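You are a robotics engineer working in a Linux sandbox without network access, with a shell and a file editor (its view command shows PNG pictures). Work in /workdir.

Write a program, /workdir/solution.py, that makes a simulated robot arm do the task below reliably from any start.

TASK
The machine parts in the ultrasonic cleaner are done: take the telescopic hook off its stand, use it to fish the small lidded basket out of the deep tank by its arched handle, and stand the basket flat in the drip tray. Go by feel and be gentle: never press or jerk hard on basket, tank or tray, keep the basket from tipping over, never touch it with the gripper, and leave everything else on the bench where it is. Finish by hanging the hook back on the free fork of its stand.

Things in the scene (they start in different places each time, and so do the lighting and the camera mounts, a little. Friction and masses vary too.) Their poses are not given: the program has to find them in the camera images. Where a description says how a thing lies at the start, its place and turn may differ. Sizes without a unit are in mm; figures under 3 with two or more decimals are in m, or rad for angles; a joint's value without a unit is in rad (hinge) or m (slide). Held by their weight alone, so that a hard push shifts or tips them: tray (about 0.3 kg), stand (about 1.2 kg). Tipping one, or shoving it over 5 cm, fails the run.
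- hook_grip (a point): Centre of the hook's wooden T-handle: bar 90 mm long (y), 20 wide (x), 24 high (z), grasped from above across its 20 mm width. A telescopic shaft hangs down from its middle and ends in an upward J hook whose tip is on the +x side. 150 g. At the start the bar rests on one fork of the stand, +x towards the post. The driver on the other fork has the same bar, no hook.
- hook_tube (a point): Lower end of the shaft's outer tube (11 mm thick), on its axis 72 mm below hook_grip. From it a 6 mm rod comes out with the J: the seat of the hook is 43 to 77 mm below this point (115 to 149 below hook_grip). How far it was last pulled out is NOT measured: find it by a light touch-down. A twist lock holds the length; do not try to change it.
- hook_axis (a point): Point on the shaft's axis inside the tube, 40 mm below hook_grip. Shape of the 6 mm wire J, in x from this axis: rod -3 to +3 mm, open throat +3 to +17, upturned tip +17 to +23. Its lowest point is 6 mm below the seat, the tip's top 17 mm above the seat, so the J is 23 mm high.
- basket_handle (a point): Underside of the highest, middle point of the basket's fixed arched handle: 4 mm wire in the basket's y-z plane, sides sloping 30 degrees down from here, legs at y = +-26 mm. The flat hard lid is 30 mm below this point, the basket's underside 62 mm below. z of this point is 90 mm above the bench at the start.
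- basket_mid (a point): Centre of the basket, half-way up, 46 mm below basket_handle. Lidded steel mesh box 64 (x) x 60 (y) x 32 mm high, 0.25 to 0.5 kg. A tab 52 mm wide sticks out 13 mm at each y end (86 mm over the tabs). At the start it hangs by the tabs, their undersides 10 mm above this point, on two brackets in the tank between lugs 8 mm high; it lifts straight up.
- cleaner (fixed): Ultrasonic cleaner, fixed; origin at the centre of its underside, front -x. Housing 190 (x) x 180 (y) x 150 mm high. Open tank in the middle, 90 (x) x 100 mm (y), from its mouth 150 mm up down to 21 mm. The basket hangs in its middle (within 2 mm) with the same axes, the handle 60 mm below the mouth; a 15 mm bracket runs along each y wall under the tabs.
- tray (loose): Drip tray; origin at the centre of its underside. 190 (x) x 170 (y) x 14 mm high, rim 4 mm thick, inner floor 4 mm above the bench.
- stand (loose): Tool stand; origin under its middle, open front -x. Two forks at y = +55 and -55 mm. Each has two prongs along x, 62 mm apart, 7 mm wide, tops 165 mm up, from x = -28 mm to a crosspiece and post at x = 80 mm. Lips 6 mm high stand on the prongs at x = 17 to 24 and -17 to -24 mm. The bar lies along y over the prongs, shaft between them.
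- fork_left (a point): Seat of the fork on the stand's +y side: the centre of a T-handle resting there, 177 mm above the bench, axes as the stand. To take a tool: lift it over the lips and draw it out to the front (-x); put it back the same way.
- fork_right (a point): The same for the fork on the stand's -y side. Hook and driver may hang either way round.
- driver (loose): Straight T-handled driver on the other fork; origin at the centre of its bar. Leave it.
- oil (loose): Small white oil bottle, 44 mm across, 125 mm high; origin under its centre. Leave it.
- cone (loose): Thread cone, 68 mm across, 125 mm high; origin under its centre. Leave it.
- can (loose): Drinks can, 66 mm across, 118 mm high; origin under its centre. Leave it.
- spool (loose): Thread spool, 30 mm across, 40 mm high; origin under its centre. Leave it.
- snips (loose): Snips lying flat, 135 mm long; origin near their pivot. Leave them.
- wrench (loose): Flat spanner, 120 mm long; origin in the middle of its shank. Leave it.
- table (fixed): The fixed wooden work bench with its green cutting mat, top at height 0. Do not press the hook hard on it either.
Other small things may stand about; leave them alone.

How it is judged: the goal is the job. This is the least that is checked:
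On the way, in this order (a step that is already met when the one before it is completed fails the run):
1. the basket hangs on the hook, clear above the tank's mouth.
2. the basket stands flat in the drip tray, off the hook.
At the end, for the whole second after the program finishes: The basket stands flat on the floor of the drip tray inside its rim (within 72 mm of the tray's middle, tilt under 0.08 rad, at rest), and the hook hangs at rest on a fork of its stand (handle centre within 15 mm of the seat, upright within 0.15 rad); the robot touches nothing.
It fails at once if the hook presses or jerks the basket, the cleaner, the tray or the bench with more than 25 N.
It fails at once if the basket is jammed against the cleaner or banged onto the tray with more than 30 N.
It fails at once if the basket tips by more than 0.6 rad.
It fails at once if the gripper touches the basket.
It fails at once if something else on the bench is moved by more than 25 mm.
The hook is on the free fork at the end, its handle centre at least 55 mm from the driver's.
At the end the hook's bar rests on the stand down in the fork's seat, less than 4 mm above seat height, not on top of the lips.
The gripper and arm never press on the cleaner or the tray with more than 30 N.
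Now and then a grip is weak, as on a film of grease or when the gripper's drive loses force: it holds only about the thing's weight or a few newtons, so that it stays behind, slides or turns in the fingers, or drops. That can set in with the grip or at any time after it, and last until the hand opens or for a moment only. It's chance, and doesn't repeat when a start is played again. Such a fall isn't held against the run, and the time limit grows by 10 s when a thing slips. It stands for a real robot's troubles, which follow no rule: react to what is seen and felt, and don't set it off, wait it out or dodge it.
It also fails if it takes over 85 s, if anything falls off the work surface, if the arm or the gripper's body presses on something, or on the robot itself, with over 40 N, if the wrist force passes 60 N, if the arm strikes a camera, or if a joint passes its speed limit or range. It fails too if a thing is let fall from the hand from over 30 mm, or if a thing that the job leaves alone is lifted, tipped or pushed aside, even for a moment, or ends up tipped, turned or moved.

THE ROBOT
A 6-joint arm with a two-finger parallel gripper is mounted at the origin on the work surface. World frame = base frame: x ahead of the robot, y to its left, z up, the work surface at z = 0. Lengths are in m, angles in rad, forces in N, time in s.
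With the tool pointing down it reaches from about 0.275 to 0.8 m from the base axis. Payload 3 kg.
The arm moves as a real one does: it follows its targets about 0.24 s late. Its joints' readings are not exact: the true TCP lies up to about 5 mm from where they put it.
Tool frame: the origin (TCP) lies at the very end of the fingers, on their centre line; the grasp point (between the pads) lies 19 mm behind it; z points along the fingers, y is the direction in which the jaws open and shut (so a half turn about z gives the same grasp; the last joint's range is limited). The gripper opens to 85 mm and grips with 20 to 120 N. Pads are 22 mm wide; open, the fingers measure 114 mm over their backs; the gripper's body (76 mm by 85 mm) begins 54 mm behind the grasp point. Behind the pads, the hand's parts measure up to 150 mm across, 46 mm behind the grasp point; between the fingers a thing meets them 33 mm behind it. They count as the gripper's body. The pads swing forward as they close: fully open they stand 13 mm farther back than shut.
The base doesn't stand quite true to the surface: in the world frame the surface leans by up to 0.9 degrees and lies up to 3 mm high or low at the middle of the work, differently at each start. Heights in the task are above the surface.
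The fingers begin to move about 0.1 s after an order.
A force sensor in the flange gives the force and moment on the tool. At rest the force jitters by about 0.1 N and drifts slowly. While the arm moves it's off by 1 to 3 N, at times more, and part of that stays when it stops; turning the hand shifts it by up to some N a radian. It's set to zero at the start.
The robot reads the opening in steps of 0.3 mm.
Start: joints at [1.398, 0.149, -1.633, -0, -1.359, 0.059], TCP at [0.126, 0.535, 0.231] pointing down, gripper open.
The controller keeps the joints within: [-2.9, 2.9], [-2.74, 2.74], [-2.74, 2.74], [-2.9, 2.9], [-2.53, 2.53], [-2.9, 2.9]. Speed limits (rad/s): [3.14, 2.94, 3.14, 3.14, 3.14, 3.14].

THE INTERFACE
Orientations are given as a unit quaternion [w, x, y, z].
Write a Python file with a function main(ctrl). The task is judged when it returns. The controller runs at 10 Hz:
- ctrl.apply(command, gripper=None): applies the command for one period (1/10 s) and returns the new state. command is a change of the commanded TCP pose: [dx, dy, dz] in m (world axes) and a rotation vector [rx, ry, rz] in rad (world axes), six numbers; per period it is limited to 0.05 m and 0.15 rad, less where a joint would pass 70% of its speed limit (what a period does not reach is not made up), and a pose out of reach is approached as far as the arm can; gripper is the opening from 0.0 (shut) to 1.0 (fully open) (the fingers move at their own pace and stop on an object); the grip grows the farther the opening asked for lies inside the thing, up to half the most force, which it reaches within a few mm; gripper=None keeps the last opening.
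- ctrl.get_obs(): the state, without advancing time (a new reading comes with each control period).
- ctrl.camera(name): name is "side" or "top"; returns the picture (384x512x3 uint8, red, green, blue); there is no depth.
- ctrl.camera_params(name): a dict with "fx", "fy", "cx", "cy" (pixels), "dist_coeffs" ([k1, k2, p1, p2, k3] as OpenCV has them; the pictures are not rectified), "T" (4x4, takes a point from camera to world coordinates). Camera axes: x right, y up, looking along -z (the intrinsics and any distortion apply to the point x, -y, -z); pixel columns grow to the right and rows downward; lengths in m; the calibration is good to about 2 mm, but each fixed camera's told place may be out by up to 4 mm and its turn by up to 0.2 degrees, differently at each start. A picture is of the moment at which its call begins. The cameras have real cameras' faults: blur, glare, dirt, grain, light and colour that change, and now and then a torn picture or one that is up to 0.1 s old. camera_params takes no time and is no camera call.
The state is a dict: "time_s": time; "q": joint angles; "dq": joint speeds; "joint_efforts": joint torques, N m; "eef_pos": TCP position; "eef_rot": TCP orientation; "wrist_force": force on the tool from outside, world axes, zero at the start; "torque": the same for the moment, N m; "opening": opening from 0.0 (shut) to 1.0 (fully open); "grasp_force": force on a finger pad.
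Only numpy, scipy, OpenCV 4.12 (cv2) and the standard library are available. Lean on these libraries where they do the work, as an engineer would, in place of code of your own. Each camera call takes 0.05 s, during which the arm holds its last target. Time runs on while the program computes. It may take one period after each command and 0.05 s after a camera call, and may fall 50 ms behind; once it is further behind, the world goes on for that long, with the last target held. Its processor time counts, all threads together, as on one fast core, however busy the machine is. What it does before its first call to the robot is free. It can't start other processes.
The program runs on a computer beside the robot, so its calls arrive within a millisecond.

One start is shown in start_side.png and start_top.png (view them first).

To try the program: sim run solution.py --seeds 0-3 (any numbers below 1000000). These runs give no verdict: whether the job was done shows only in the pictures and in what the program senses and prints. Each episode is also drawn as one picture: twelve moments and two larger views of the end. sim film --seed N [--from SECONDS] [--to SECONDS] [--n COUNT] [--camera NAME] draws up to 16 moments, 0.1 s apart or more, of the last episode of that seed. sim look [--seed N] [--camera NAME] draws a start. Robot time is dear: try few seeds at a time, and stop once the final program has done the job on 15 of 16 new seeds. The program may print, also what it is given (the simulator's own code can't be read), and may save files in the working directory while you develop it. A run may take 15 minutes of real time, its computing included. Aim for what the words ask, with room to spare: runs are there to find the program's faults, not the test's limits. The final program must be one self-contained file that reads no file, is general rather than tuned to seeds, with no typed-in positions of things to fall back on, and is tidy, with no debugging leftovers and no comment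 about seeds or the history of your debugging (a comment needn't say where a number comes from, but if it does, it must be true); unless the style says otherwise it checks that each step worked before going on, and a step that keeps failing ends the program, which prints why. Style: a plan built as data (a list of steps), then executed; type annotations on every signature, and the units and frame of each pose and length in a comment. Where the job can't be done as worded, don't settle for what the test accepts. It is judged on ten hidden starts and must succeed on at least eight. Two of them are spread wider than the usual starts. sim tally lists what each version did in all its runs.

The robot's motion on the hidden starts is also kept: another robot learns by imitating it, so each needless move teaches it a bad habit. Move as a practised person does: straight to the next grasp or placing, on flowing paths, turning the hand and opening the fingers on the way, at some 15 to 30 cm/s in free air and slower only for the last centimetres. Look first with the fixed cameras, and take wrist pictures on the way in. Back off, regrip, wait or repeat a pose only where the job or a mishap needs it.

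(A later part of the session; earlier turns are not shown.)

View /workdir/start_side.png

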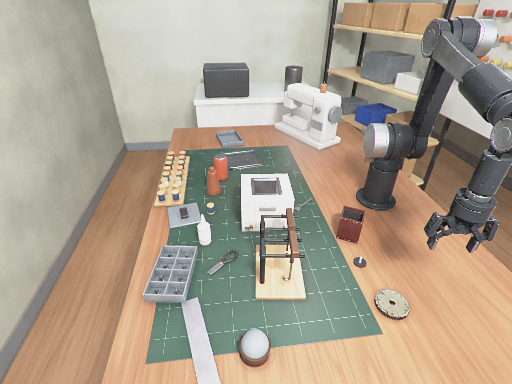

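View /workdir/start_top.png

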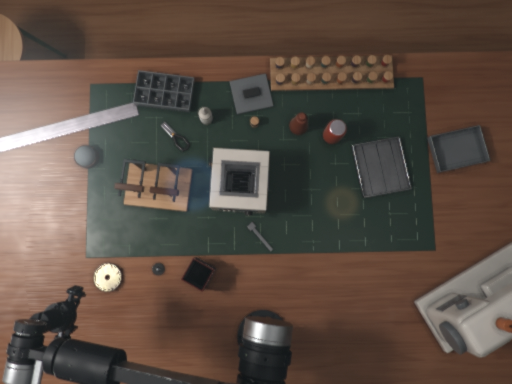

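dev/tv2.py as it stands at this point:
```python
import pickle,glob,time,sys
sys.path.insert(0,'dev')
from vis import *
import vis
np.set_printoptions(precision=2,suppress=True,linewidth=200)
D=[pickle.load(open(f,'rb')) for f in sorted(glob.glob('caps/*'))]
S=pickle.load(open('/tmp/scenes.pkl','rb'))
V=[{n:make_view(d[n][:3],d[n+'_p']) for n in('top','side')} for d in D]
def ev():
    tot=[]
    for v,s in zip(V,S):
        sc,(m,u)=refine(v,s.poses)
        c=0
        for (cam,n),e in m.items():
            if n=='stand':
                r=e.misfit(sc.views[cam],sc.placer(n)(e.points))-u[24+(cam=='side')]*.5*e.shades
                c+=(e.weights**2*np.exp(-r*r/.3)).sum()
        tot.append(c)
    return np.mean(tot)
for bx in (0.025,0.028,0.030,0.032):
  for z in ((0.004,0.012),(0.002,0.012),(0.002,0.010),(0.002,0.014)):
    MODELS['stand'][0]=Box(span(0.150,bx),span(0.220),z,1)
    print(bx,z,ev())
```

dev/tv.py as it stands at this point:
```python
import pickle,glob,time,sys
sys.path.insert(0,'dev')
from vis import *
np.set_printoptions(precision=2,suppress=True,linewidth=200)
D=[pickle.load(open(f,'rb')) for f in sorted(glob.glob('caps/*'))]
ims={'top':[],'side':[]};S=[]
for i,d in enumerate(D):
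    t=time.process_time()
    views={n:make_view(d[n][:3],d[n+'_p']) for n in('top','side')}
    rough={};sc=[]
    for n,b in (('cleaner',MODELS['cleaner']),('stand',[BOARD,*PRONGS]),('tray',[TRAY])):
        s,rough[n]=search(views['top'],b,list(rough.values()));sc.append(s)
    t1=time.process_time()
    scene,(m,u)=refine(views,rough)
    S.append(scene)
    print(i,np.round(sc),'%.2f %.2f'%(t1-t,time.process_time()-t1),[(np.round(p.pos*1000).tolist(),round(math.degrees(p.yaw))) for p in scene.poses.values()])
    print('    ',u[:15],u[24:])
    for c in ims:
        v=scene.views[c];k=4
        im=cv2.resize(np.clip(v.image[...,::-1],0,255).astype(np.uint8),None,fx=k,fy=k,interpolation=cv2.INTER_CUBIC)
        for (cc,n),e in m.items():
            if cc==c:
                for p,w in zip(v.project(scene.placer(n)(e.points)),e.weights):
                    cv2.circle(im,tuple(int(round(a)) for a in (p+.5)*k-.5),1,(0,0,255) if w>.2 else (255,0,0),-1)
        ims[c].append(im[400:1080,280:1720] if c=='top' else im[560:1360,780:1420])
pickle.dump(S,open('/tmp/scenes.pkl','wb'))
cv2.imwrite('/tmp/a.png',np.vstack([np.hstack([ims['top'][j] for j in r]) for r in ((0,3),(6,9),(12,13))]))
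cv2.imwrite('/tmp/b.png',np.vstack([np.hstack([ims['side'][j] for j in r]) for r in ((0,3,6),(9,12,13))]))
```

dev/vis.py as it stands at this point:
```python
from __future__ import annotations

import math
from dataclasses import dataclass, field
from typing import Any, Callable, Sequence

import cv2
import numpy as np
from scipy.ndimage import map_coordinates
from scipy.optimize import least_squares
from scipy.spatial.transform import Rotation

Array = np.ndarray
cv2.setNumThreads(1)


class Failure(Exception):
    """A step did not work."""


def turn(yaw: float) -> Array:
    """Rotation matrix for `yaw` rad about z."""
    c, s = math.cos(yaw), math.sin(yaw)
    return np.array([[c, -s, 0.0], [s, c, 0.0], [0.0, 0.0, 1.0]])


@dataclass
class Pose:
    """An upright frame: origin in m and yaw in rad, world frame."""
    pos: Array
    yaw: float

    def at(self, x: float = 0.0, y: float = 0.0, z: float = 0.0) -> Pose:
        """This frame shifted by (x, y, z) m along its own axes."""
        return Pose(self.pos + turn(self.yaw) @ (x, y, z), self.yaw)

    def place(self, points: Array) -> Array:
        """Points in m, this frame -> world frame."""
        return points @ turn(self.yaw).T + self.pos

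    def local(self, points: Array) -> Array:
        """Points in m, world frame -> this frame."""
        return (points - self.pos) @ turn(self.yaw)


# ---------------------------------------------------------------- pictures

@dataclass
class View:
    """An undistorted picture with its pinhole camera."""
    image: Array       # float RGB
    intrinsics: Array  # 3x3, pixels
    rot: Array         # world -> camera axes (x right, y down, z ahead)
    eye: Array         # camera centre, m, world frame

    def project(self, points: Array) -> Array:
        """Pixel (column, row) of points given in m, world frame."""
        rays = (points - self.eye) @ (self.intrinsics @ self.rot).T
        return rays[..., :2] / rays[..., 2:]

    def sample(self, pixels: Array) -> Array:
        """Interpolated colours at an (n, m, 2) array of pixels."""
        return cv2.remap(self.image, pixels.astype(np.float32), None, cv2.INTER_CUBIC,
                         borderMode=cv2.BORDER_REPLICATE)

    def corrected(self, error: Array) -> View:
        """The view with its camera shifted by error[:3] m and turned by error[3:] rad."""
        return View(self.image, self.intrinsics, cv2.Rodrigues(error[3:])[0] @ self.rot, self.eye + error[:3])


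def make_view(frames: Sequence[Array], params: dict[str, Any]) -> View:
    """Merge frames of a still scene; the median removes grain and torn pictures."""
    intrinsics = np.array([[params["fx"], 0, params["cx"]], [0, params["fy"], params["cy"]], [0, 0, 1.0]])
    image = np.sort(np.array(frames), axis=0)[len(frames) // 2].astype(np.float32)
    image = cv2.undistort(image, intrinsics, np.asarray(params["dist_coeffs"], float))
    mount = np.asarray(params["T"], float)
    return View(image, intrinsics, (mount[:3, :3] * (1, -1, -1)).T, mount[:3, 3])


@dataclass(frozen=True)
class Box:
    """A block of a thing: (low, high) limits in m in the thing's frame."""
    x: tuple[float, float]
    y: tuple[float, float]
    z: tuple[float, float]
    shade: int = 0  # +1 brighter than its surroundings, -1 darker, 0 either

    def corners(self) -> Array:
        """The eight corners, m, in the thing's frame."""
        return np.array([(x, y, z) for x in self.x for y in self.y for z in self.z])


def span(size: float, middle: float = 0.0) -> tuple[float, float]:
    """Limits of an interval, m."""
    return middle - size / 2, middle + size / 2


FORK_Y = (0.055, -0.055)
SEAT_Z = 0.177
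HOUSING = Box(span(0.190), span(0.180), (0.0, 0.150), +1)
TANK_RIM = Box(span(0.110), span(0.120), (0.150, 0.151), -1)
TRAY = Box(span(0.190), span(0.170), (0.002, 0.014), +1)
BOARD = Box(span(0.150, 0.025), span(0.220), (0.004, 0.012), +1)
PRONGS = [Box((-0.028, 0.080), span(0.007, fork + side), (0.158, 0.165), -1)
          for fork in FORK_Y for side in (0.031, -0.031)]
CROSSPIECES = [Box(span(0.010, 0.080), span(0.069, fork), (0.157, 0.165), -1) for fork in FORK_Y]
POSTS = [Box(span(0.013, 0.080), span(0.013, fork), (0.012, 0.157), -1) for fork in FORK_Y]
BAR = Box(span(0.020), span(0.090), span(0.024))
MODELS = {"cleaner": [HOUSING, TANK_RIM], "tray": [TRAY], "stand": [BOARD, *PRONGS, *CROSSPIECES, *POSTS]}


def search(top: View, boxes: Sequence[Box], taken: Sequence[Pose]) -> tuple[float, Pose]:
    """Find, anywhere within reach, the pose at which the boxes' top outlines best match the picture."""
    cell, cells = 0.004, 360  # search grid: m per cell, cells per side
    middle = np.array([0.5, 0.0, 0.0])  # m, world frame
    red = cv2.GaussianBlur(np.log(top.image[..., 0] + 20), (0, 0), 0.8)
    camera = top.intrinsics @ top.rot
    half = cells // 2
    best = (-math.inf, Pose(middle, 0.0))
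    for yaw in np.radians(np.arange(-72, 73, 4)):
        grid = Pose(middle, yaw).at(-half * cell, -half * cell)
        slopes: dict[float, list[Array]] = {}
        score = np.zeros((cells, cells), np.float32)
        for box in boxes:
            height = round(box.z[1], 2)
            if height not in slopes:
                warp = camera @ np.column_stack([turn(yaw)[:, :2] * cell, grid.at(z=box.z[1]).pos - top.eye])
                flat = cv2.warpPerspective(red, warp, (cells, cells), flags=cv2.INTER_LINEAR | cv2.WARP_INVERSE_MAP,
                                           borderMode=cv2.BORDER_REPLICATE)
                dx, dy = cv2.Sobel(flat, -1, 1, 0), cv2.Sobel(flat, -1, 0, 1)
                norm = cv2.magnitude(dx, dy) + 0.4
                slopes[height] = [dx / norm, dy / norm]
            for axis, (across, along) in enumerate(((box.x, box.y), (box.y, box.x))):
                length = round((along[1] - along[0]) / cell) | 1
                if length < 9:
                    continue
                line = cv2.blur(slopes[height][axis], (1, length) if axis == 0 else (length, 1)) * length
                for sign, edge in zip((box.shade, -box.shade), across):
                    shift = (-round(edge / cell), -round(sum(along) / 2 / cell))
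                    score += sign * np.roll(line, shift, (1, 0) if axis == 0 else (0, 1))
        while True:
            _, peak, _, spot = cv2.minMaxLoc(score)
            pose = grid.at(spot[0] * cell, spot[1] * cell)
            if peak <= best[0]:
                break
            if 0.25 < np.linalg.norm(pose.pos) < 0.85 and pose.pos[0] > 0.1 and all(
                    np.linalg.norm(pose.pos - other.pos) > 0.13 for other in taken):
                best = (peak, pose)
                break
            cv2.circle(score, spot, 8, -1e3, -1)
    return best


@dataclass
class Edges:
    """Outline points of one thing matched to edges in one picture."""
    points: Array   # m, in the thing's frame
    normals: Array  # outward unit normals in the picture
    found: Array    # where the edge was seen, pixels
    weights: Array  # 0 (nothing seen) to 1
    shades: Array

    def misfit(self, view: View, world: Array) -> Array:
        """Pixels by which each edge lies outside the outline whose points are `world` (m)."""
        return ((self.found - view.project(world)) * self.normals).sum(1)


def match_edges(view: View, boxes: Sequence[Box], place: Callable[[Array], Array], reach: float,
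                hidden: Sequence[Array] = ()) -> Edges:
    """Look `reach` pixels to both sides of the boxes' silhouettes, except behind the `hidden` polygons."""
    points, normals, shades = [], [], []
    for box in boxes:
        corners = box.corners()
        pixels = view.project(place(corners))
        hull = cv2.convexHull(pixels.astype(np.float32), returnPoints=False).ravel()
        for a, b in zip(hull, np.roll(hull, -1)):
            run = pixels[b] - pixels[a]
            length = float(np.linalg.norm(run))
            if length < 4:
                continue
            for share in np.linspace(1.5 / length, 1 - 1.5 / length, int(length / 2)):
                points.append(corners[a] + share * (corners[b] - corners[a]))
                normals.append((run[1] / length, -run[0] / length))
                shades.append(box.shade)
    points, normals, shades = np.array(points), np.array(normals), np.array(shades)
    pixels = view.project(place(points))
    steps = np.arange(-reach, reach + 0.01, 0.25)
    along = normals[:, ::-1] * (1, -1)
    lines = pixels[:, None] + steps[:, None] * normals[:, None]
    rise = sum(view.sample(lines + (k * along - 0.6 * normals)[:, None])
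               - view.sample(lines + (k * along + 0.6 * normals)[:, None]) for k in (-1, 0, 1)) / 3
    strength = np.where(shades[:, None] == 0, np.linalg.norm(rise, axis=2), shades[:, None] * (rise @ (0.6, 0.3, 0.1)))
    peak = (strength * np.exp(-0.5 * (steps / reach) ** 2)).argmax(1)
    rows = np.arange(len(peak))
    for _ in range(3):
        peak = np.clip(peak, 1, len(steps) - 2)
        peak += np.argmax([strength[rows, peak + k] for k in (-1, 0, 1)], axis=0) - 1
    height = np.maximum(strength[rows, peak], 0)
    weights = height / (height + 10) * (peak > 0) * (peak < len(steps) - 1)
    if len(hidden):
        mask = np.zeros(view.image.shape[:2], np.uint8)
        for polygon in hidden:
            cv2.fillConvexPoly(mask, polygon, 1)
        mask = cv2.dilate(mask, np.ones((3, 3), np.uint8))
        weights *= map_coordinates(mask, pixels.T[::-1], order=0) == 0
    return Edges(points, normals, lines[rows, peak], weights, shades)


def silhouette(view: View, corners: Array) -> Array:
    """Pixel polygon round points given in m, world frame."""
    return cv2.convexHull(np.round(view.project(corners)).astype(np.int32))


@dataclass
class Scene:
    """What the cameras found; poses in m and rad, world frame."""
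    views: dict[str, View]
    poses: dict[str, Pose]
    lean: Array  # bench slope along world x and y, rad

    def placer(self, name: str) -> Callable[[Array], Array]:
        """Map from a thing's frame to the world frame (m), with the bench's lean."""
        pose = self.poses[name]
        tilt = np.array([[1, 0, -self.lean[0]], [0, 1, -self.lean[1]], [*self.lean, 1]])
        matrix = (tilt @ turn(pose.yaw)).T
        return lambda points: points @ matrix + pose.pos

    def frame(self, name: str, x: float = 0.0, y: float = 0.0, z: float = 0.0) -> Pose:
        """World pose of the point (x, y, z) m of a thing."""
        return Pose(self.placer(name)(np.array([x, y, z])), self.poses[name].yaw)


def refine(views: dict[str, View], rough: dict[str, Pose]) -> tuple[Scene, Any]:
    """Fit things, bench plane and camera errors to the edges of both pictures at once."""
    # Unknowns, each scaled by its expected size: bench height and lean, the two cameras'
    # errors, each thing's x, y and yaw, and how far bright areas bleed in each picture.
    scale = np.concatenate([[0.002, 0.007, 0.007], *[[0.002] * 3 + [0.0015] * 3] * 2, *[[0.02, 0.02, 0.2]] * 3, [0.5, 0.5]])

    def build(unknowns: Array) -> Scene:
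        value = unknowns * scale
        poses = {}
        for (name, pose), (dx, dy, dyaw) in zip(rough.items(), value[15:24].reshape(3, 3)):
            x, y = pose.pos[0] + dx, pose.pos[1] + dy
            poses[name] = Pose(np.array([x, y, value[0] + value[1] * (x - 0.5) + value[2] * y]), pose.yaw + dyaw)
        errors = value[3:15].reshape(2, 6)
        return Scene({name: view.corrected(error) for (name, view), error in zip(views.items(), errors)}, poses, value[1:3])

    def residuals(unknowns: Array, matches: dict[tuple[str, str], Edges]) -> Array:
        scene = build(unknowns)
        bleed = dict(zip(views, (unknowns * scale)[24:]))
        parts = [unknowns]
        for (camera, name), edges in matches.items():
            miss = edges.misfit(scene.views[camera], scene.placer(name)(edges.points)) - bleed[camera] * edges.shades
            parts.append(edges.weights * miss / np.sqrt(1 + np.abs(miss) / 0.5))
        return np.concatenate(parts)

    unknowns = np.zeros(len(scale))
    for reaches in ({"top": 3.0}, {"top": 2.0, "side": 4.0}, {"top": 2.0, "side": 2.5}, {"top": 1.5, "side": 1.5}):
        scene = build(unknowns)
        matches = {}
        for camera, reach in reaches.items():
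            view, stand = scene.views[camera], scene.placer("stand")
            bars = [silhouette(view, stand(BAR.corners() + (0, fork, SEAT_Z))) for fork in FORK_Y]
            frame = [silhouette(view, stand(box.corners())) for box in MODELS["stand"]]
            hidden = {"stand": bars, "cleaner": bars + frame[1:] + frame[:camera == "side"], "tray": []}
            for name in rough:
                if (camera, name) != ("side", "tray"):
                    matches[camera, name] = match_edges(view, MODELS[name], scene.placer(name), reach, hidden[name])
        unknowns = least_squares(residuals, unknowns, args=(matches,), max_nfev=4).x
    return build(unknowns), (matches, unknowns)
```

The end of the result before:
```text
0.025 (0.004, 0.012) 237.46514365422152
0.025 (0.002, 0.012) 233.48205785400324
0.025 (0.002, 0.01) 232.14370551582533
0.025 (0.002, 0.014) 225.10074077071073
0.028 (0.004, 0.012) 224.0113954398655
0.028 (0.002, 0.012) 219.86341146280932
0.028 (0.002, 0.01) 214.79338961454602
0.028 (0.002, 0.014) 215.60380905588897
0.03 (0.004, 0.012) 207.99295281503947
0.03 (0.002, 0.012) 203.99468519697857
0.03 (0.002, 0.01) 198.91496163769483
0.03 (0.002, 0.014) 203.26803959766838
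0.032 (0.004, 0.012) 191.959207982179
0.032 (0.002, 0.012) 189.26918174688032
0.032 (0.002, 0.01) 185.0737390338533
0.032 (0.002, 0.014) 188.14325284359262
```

```bash
cd /workdir; python3 - <<'E'
s=open('dev/tv2.py').read()
s=s[:s.index('for bx in')]+'''
for bx in (0.018,0.020,0.022,0.0235):
    MODELS['stand'][0]=Box(span(0.150,bx),span(0.220),(0.004,0.012),1)
    print(bx,ev())
for w in (0.146,0.154):
    MODELS['stand'][0]=Box(span(w,0.022),span(0.220),(0.004,0.012),1)
    print(w,ev())
# mean top view in the stand frame at prong height
u=np.arange(-.13,.13,.0004)
out=[]
for cam in('top','side'):
  row=[]
  for z in (0.012,0.1615,0.185):
    X=np.stack(np.broadcast_arrays(-u[:,None],-u[None,:],z),-1)
    a=np.mean([s.views[cam].sample(s.views[cam].project(s.placer('stand')(X))) for s in S],0)
    o=np.clip(a[...,::-1]*1.2,0,255).astype(np.uint8).copy()
    for k in range(25,650,50): o[k,::6]=(0,255,255);o[::6,k]=(0,255,255)
    row.append(o)
  out.append(np.hstack(row))
cv2.imwrite('/tmp/a.png',np.vstack(out))
'''
open('dev/tv2.py','w').write(s)
E
OMP_NUM_THREADS=1 python3 dev/tv2.py
```

View /tmp/a.png

```text
0.018 188.84146168784332
0.02 207.124907232747
0.022 225.55979544866113
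0.0235 234.75400825819833
0.146 218.32831241506176
0.154 194.67824039433242
```

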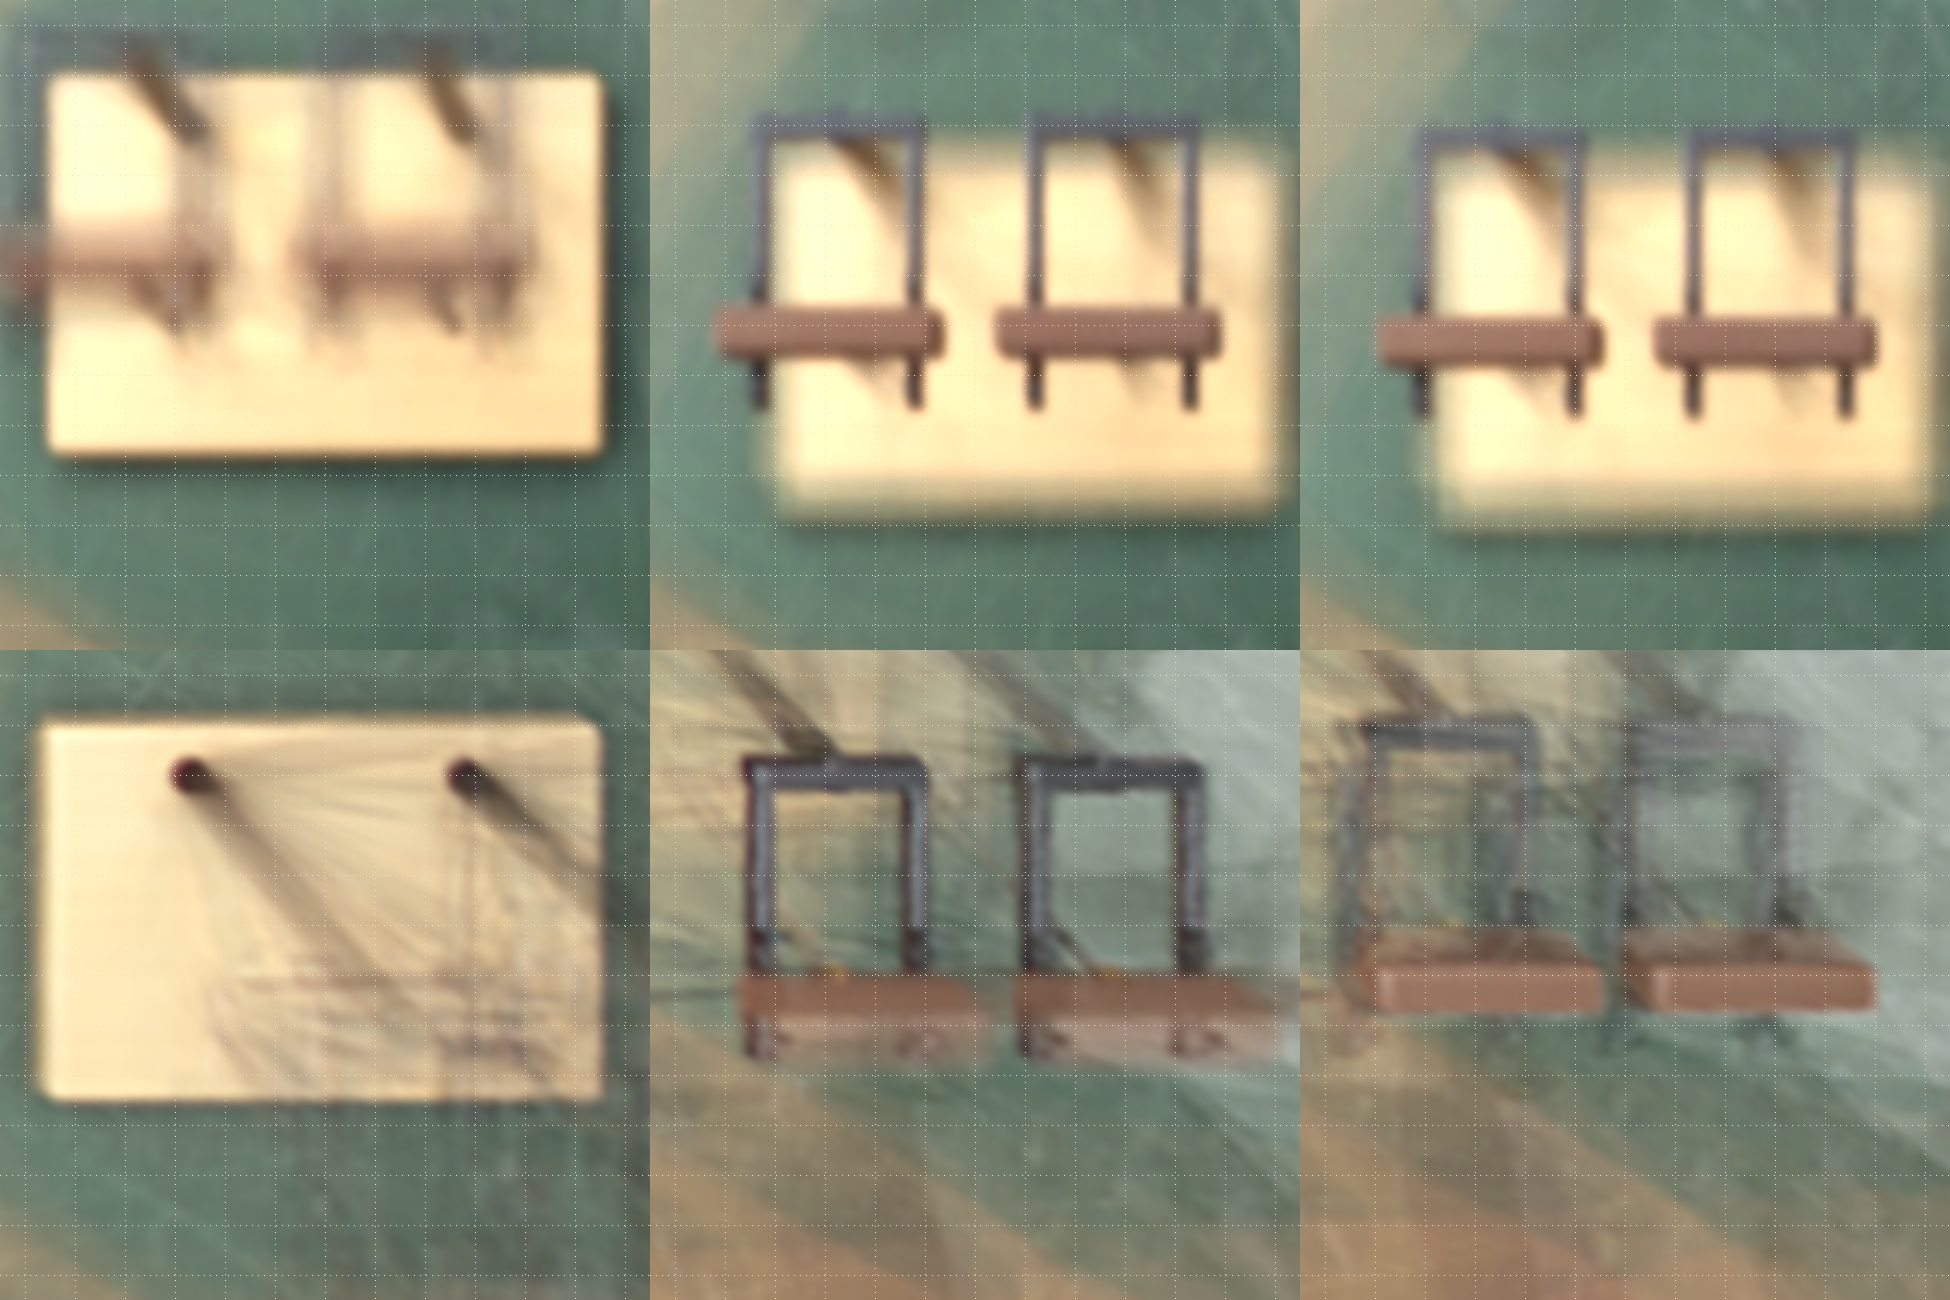

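```bash
cd /workdir; sed -i 's/span(0.150, 0.025)/span(0.150, 0.030)/; s/span(0.010, 0.080)/span(0.010, 0.085)/; s/span(0.013, 0.080)/span(0.013, 0.085)/' dev/vis.py
OMP_NUM_THREADS=1 python3 dev/tv.py >/dev/null
cat > dev/tv3.py <<'E'
import pickle,glob,time,sys
sys.path.insert(0,'dev')
from vis import *
np.set_printoptions(precision=2,suppress=True,linewidth=200)
S=pickle.load(open('/tmp/scenes.pkl','rb'))
lab='LLRRRLLRLRLLRRRL'
ims=[]
for s,l in zip(S,lab):
    st=s.placer('stand');o=[];dk=[];row=[]
    for f in FORK_Y:
        u=np.zeros(3)
        def pl(u): return lambda p: st(p@turn(u[2]*.03).T+(u[0]*.003,f+u[1]*.003,SEAT_Z))
        B=Box(span(.019),span(.089),span(.022))
        for r in (2.5,1.5,1.5):
            m={c:match_edges(v,[B],pl(u),r) for c,v in s.views.items()}
            def res(u):
                p=[u]
                for c,e in m.items():
                    x=e.misfit(s.views[c],pl(u)(e.points));p.append(2*e.weights*x/np.sqrt(1+np.abs(x)/.5))
                return np.concatenate(p)
            u=least_squares(res,u,max_nfev=4).x
        o.append(u*(3,3,1.7))
        v=s.views['side']
        zs=np.arange(-.02,-.16,-.001);xs=np.arange(-.025,.0251,.0005)
        c=pl(u)(np.array([[0,0,z] for z in zs]))
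        d=c[0]-v.eye;side=np.cross(d,(0,0,1));side/=np.linalg.norm(side)
        a=v.sample(v.project(c[:,None]+xs[None,:,None]*side))
        row.append(cv2.resize(np.clip(a[...,::-1]*200/np.percentile(v.image[200:300,200:350],95),0,255).astype(np.uint8),None,fx=1.2,fy=3))
    ims.append(np.hstack(row+[np.zeros((420,6,3),np.uint8)]))
    print(l,o)
cv2.imwrite('/tmp/a.png',np.vstack([np.hstack([i for i,l in zip(ims,lab) if l==k]) for k in 'LR']))
E
OMP_NUM_THREADS=1 python3 dev/tv3.py
```

View /tmp/a.png

```text
L [array([-0.26, -0.21,  0.19]), array([ 0.14, -0.77, -0.37])]
L [array([-1.88,  0.73, -0.2 ]), array([-1.93, -0.25, -0.59])]
R [array([ 0.02, -0.6 , -0.71]), array([ 0.21, -0.57, -0.2 ])]
R [array([-0.45, -0.11, -0.46]), array([-0.33, -0.12, -0.31])]
R [array([-1.29,  0.73,  0.09]), array([-1.22, -0.33, -0.26])]
L [array([-1.02, -0.1 ,  0.07]), array([-0.82,  0.26, -0.03])]
L [array([-0.87,  0.11, -0.47]), array([-0.43, -1.09,  0.35])]
R [array([ 0.32,  0.86, -1.07]), array([-0.31, -0.64, -0.03])]
L [array([-0.86, -0.45, -0.53]), array([-0.49, -1.14,  0.39])]
R [array([ 0.59, -0.04, -0.35]), array([-0.19, -0.3 , -0.19])]
L [array([-0.91,  0.26, -0.5 ]), array([-0.8 , -0.26,  0.27])]
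L [array([-0.64,  0.45, -0.28]), array([-1.31,  0.  ,  0.23])]
R [array([-0.95,  0.82,  0.58]), array([-0.62,  1.32, -0.53])]
R [array([ 0.45, -0.12, -0.8 ]), array([ 0.26, -0.13, -0.28])]
R [array([-0.33,  0.34, -0.25]), array([-0.32, -0.99, -0.01])]
L [array([ 0.52, -0.  , -1.06]), array([-0.05, -0.51, -0.7 ])]
```

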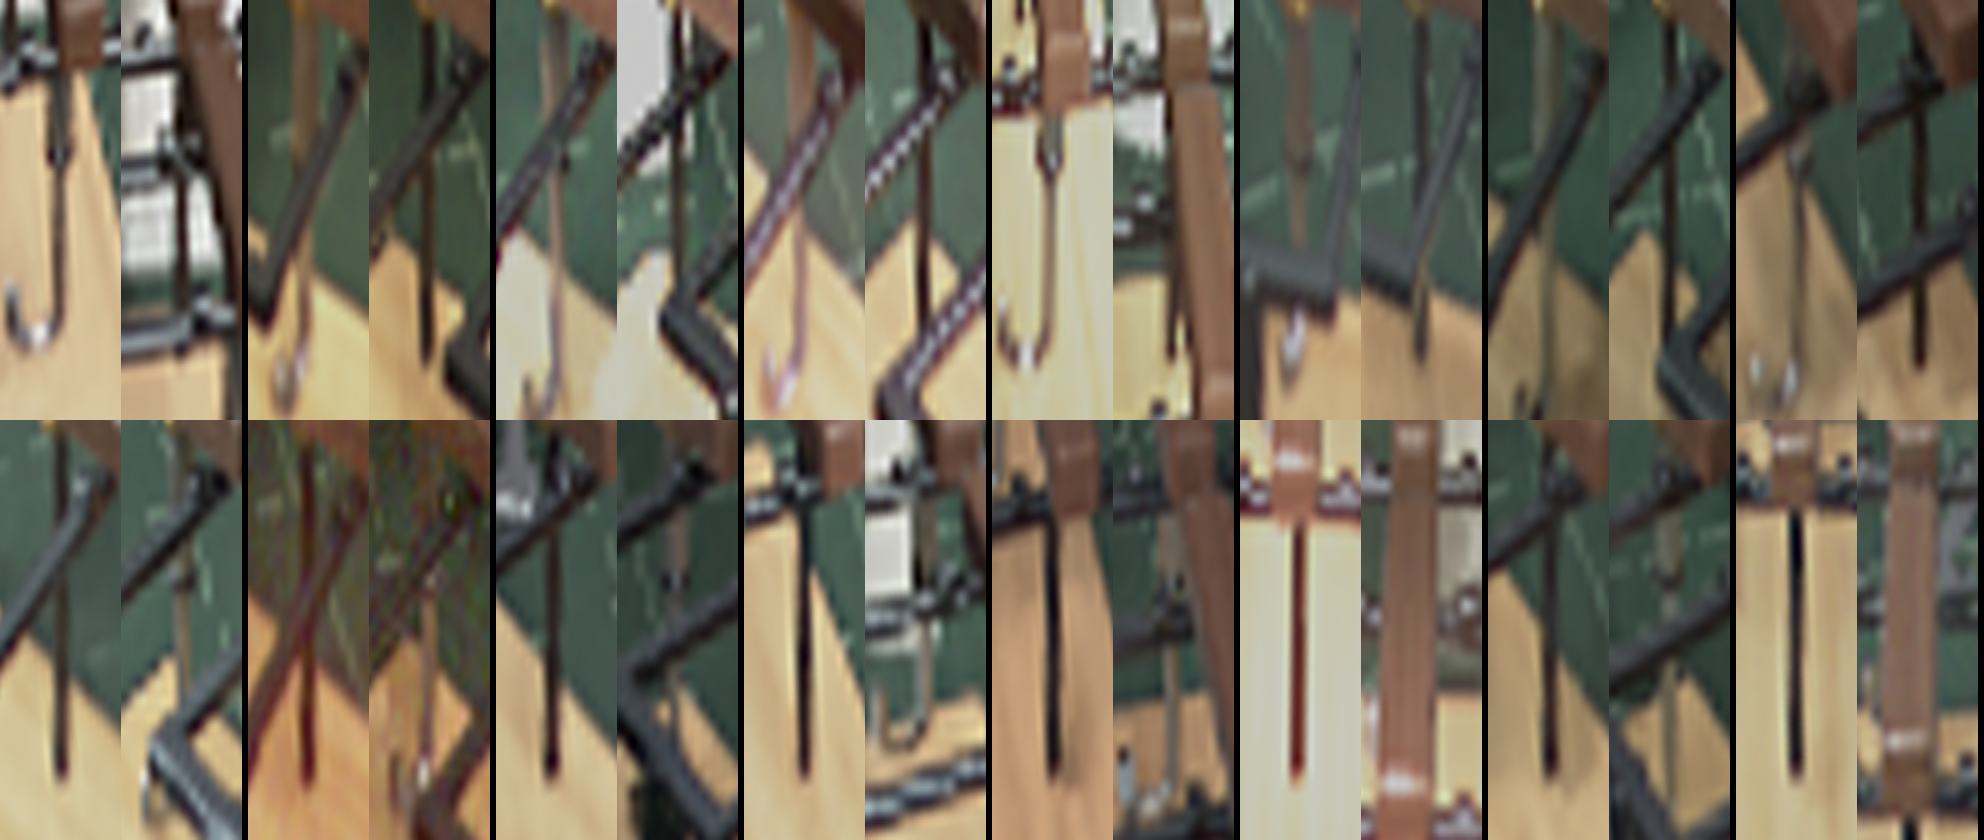

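```bash
cd /workdir; cat > dev/tv4.py <<'E'
import pickle,glob,time,sys
sys.path.insert(0,'dev')
from vis import *
np.set_printoptions(precision=2,suppress=True,linewidth=200)
S=pickle.load(open('/tmp/scenes.pkl','rb'))
lab='LLRRRLLRLRLLRRRL'
for s,l in zip(S,lab):
    st=s.placer('stand');v=s.views['side']
    mask=np.zeros(v.image.shape[:2],np.uint8)
    for c in [b.corners() for b in PRONGS+POSTS+CROSSPIECES]+[BAR.corners()+(0,f,SEAT_Z) for f in FORK_Y]:
        cv2.fillConvexPoly(mask,silhouette(v,st(c)),1)
    def line(x,y,z0,z1):
        p=v.project(st(np.linspace((x,y,z0),(x,y,z1),50)))
        a=v.sample(p[:,None]+np.linspace((-1,0),(1,0),9))@np.array((.4,.5,.1))
        return a,map_coordinates(mask,p.T[::-1],order=0)==0
    post=np.median(line(.085,.055,.02,.09)[0].min(1))
    board=np.percentile(v.sample(v.project(st(np.linspace((-.02,.09,.012),(.08,.09,.012),30)))[None])@np.array((.4,.5,.1)),70)
    o=[]
    for f in FORK_Y:
        a,vis=line(0,f,SEAT_Z-.02,SEAT_Z-.135)
        if vis.sum()>4:
            o+=[vis.sum(),(np.median(a[vis],0).min()-post)/(board-post),(np.median(a[vis].min(1))-post)/(board-post)]
    print(l,round(post),round(board),np.array(o))
E
OMP_NUM_THREADS=1 python3 dev/tv4.py
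```

```text
L 28 217 [36.    0.3   0.26 16.    0.03  0.03]
L 45 224 [37.    0.25  0.25 38.   -0.04 -0.04]
R 37 210 [35.    0.11  0.09 27.    0.33  0.3 ]
R 66 209 [33.   -0.13 -0.13 36.    0.21  0.17]
R 25 211 [37.    0.08  0.07 24.    0.27  0.26]
L 31 236 [40.    0.39  0.39 27.    0.15  0.13]
L 67 232 [36.    0.31  0.31 31.   -0.15 -0.15]
R 38 223 [35.   -0.03 -0.04 28.    0.34  0.31]
L 65 233 [31.    0.48  0.44 11.    0.01 -0.03]
R 16 126 [33.    0.01 -0.   24.    0.42  0.42]
L 57 209 [37.    0.23  0.23 32.   -0.01 -0.01]
L 42 185 [35.    0.31  0.25 33.   -0.04 -0.05]
R 94 230 [32.   -0.19 -0.2 ]
R 28 192 [38.    0.08  0.08 28.    0.36  0.36]
R 39 222 [34.   -0.01 -0.01]
L 13 111 [35.    0.37  0.34 27.    0.05  0.04]
```

```bash
cd /workdir; python3 - <<'E'
s=open('dev/vis.py').read()
s=s.replace('''BAR = Box(span(0.020), span(0.090), span(0.024))
MODELS = {"cleaner": [HOUSING, TANK_RIM], "tray": [TRAY], "stand": [BOARD, *PRONGS, *CROSSPIECES, *POSTS]}''','''BAR = Box(span(0.020), span(0.090), span(0.024))
TANK_MOUTH = Box(span(0.090), span(0.100), (0.150, 0.151), -1)
MODELS = {"cleaner": [HOUSING, TANK_RIM], "tray": [TRAY], "stand": [BOARD, *PRONGS, *CROSSPIECES, *POSTS]}''')
s+='''

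def hook_fork(scene: Scene) -> float:
    """The y (m, stand frame) of the fork with the hook: its shaft is bright steel, the driver's is black."""
    view, stand = scene.views["side"], scene.placer("stand")
    covered = np.zeros(view.image.shape[:2], np.uint8)
    for corners in ([box.corners() for box in PRONGS + CROSSPIECES + POSTS]
                    + [BAR.corners() + (0, fork, SEAT_Z) for fork in FORK_Y]):
        cv2.fillConvexPoly(covered, silhouette(view, stand(corners)), 1)

    def tones(start: Sequence[float], end: Sequence[float]) -> tuple[Array, Array]:
        """Darkest grey beside each point of a line (m, stand frame), and whether the point is in plain view."""
        pixels = view.project(stand(np.linspace(start, end, 50)))
        grey = view.sample(pixels[:, None] + np.linspace((-1, 0), (1, 0), 9)) @ (0.4, 0.5, 0.1)
        return grey.min(1), map_coordinates(covered, pixels.T[::-1], order=0) == 0

    black = np.median(tones((0.085, FORK_Y[0], 0.02), (0.085, FORK_Y[0], 0.09))[0])
    pale = np.percentile(tones((-0.02, 0.09, 0.012), (0.08, 0.09, 0.012))[0], 70)
    votes = []
    for fork in FORK_Y:
        grey, plain = tones((0, fork, SEAT_Z - 0.02), (0, fork, SEAT_Z - 0.135))
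        tone = (np.median(grey[plain]) - black) / (pale - black) if plain.any() else 0.0
        votes.append(min(plain.sum(), 25) * (tone - 0.16))
    return FORK_Y[int(np.argmax(votes))]
'''
open('dev/vis.py','w').write(s)
E
cat > dev/mot1.py <<'E'

def plan_path(points, speeds, blend, accel=0.7):
    pts=[points[0]];cap=[speeds[0]]
    def add(curve,v):
        pts.extend(curve[1:]);cap.extend([v]*(len(curve)-1))
    for i in range(1,len(points)):
        a,b=points[i-1],points[i]
        if i==len(points)-1:
            add(np.linspace(pts[-1],b,40),speeds[i-1]);break
        c=points[i+1];la,lc=np.linalg.norm((b-a)[:3]),np.linalg.norm((c-b)[:3])
        p=b+(a-b)*min(.5,blend[i-1]/la);q=b+(c-b)*min(.5,blend[i-1]/lc)
        add(np.linspace(pts[-1],p,40),speeds[i-1])
        t=np.linspace(0,1,30)[:,None]
        add((1-t)**2*p+2*t*(1-t)*b+t*t*q,max(speeds[i-1],speeds[i]))
    pts=np.array(pts);cap=np.array(cap)
    ds=np.linalg.norm(np.diff(pts,axis=0)*(1,1,1,.1),axis=1);k=np.r_[True,ds>1e-7]
    pts,cap,ds=pts[k],cap[k],ds[ds>1e-7]
    tan=np.diff(pts[:,:3],axis=0)/ds[:,None]
    cur=np.linalg.norm(np.diff(tan,axis=0),axis=1)/((ds[1:]+ds[:-1])/2)
    cap[1:-1]=np.minimum(cap[1:-1],np.sqrt(accel/(cur+1e-6)));cap[0]=cap[-1]=0
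    for i in range(1,len(cap)): cap[i]=min(cap[i],math.sqrt(cap[i-1]**2+2*accel*ds[i-1]))
    for i in range(len(cap)-2,-1,-1): cap[i]=min(cap[i],math.sqrt(cap[i+1]**2+2*accel*ds[i]))
    t=np.r_[0,np.cumsum(2*ds/(cap[1:]+cap[:-1]))]
    ts=np.linspace(0,t[-1],math.ceil(t[-1]/.1)+1)[1:]
    return np.stack([np.interp(ts,t,c) for c in pts.T],1)

def main(ctrl):
    import pickle,time
    log=[];pics=[]
    views={n:make_view([ctrl.camera(n) for _ in range(3)],ctrl.camera_params(n)) for n in('top','side')}
    rough={}
    for n,b in (('cleaner',MODELS['cleaner']),('stand',[BOARD,*PRONGS]),('tray',[TRAY])):
        s,rough[n]=search(views['top'],b,list(rough.values()))
    scene,_=refine(views,rough);fork=hook_fork(scene)
    o=ctrl.get_obs();R=Rotation.from_quat(o['eef_rot'],scalar_first=True).as_matrix()
    st={'cmd':np.r_[o['eef_pos']+(0,0,.019),math.atan2(R[1,1],R[0,1])],'o':o,'tag':''}
    def step(t,g=None):
        d=t-st['cmd'];st['o']=ctrl.apply(np.r_[d[:3],0,0,d[3]],g);st['cmd']=t.copy()
        log.append((st['tag'],t.copy(),st['o']))
    v=lambda p:np.r_[p.pos,p.yaw]
    def go(ps,sp,bl,g=None):
        for t in plan_path([st['cmd']]+[v(p) for p in ps],sp,bl): step(t,g)
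    def wait(n,g=None):
        for _ in range(n): step(st['cmd'],g)
    def here(): return Pose(st['cmd'][:3].copy(),st['cmd'][3])
    def pic(): pics.append((st['tag'],st['o'],ctrl.camera('side'),ctrl.camera('top')))
    def touch(d,speed,dist,thr):
        d=turn(st['cmd'][3])@d;h=[]
        for i in range(int(dist/speed*10)):
            step(st['cmd']+np.r_[d*speed/10,0]);f=-st['o']['wrist_force']@d;h.append(f)
            if i>5 and f-np.median(h[-8:-2])>thr: return Pose(st['o']['eef_pos']+(0,0,.019),st['cmd'][3])
    seat=scene.frame('stand',0,fork,SEAT_Z);lid=scene.frame('cleaner',-.0345,0,.06);mouth=scene.frame('cleaner',-.0345,0,.15);tray=scene.frame('tray',-.01,0,.004)
    try:
        st['tag']='reach';go([seat.at(z=.08),seat],[.28,.12],[.04],.7);wait(4)
        st['tag']='close';wait(12,0);pic()
        st['tag']='out';go([seat.at(z=.018),seat.at(-.06,0,.03),seat.at(-.06,0,.19),mouth.at(z=.21),mouth.at(z=.17)],[.06,.15,.25,.28,.15],[.008,.03,.06,.03]);wait(5);pic()
        st['tag']='down';go([lid.at(z=.165)],[.1],[])
        st['tag']='touch';c=touch(np.array([0,0,-1.]),.012,.055,2.)
        print('len',c.pos[2]-lid.pos[2]-.006)
        st['tag']='back';step(v(c.at(z=.002)));wait(6)
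        st['tag']='slide';w=touch(np.array([1.,0,0]),.015,.042,1.5)
        print('wire',w and lid.local(w.pos))
        w=w or here()
        st['tag']='back';step(v(w.at(-.005)));wait(5)
        st['tag']='lift';go([here().at(z=.045)],[.03],[]);wait(4)
        L=c.pos[2]-lid.pos[2]-.006
        st['tag']='up';go([here().at(z=.11)],[.1],[]);wait(3);pic()
        tray.yaw=lid.yaw;top=tray.at();top.pos[2]=st['cmd'][2]
        st['tag']='carry';go([top,tray.at(z=L+.062+.015)],[.22,.15],[.06]);pic()
        st['tag']='set';go([tray.at(z=L+.062-.012)],[.02],[])
        st['tag']='touch';c=touch(np.array([0,0,-1.]),.012,.025,2.)
        print('lid',c.pos[2]-tray.pos[2]-L-.006)
        st['tag']='back';step(v(c.at(z=.002)));wait(4);pic()
        st['tag']='unhook';go([here().at(-.03)],[.03],[]);wait(3)
        top=here();top.pos[2]=.36
        st['tag']='home';go([top,seat.at(-.06,0,.19),seat.at(-.06,0,.03),seat.at(z=.018),seat.at(z=.006)],[.2,.28,.25,.12,.05],[.06,.06,.03,.008])
        st['tag']='touch';c=touch(np.array([0,0,-1.]),.01,.015,2.)
        print('seat',seat.local(c.pos));step(v(c))
        st['tag']='open';wait(6,.7)
        go([seat.at(z=.08)],[.15],[]);wait(3)
    finally:
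        pickle.dump((log,pics,scene.poses,scene.lean,fork),open('logs/%d.pkl'%time.time_ns(),'wb'))
E
mkdir -p logs; cat dev/vis.py dev/mot1.py > t1.py; time sim run t1.py --seeds 1
cat > dev/show.py <<'E'
import pickle,glob,sys,numpy as np
np.set_printoptions(precision=2,suppress=True,linewidth=200,floatmode='fixed')
f=sorted(glob.glob('logs/*'))[int(sys.argv[1])]
log=pickle.load(open(f,'rb'))[0]
for tag,c,o in log:
    if len(sys.argv)>2 and not float(sys.argv[2])<=o['time_s']<=float(sys.argv[3]): continue
    print('%.1f %-7s'%(o['time_s'],tag),' '.join('%.1f'%a for a in c[:3]*1e3),'|',' '.join('%.1f'%a for a in (o['eef_pos']+(0,0,.019)-c[:3])*1e3),'F',' '.join('%.1f'%a for a in o['wrist_force']),'T',' '.join('%.2f'%a for a in o['torque']),'%.1f %.0f'%(o['opening']*85,o['grasp_force']))
E
python3 dev/show.py -1
```

```text
seed 1: ran (35.8 s, 0.4 s of it while the program computed)
  peaks (forces smoothed over 0.04 s; joint_speed as a share of its limit): {'wrist_N': 18.42, 'joint_speed': 0.32}
  printed:
    len 0.14023854630181226
    wire None
    lid 0.03179756989291286
    seat [0.00225108 0.00030492 0.00079445]
seed 1 drawn, picture: /workdir/pics/film_17_1.png
1 run

real	0m51.049s
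user	0m0.026s
sys	0m0.015s
Traceback (most recent call last):
  File "/workdir/dev/show.py", line 4, in <module>
    log=pickle.load(open(f,'rb'))[0]
        ~~~~~~~~~~~^^^^^^^^^^^^^^
ModuleNotFoundError: No module named 'program'
```

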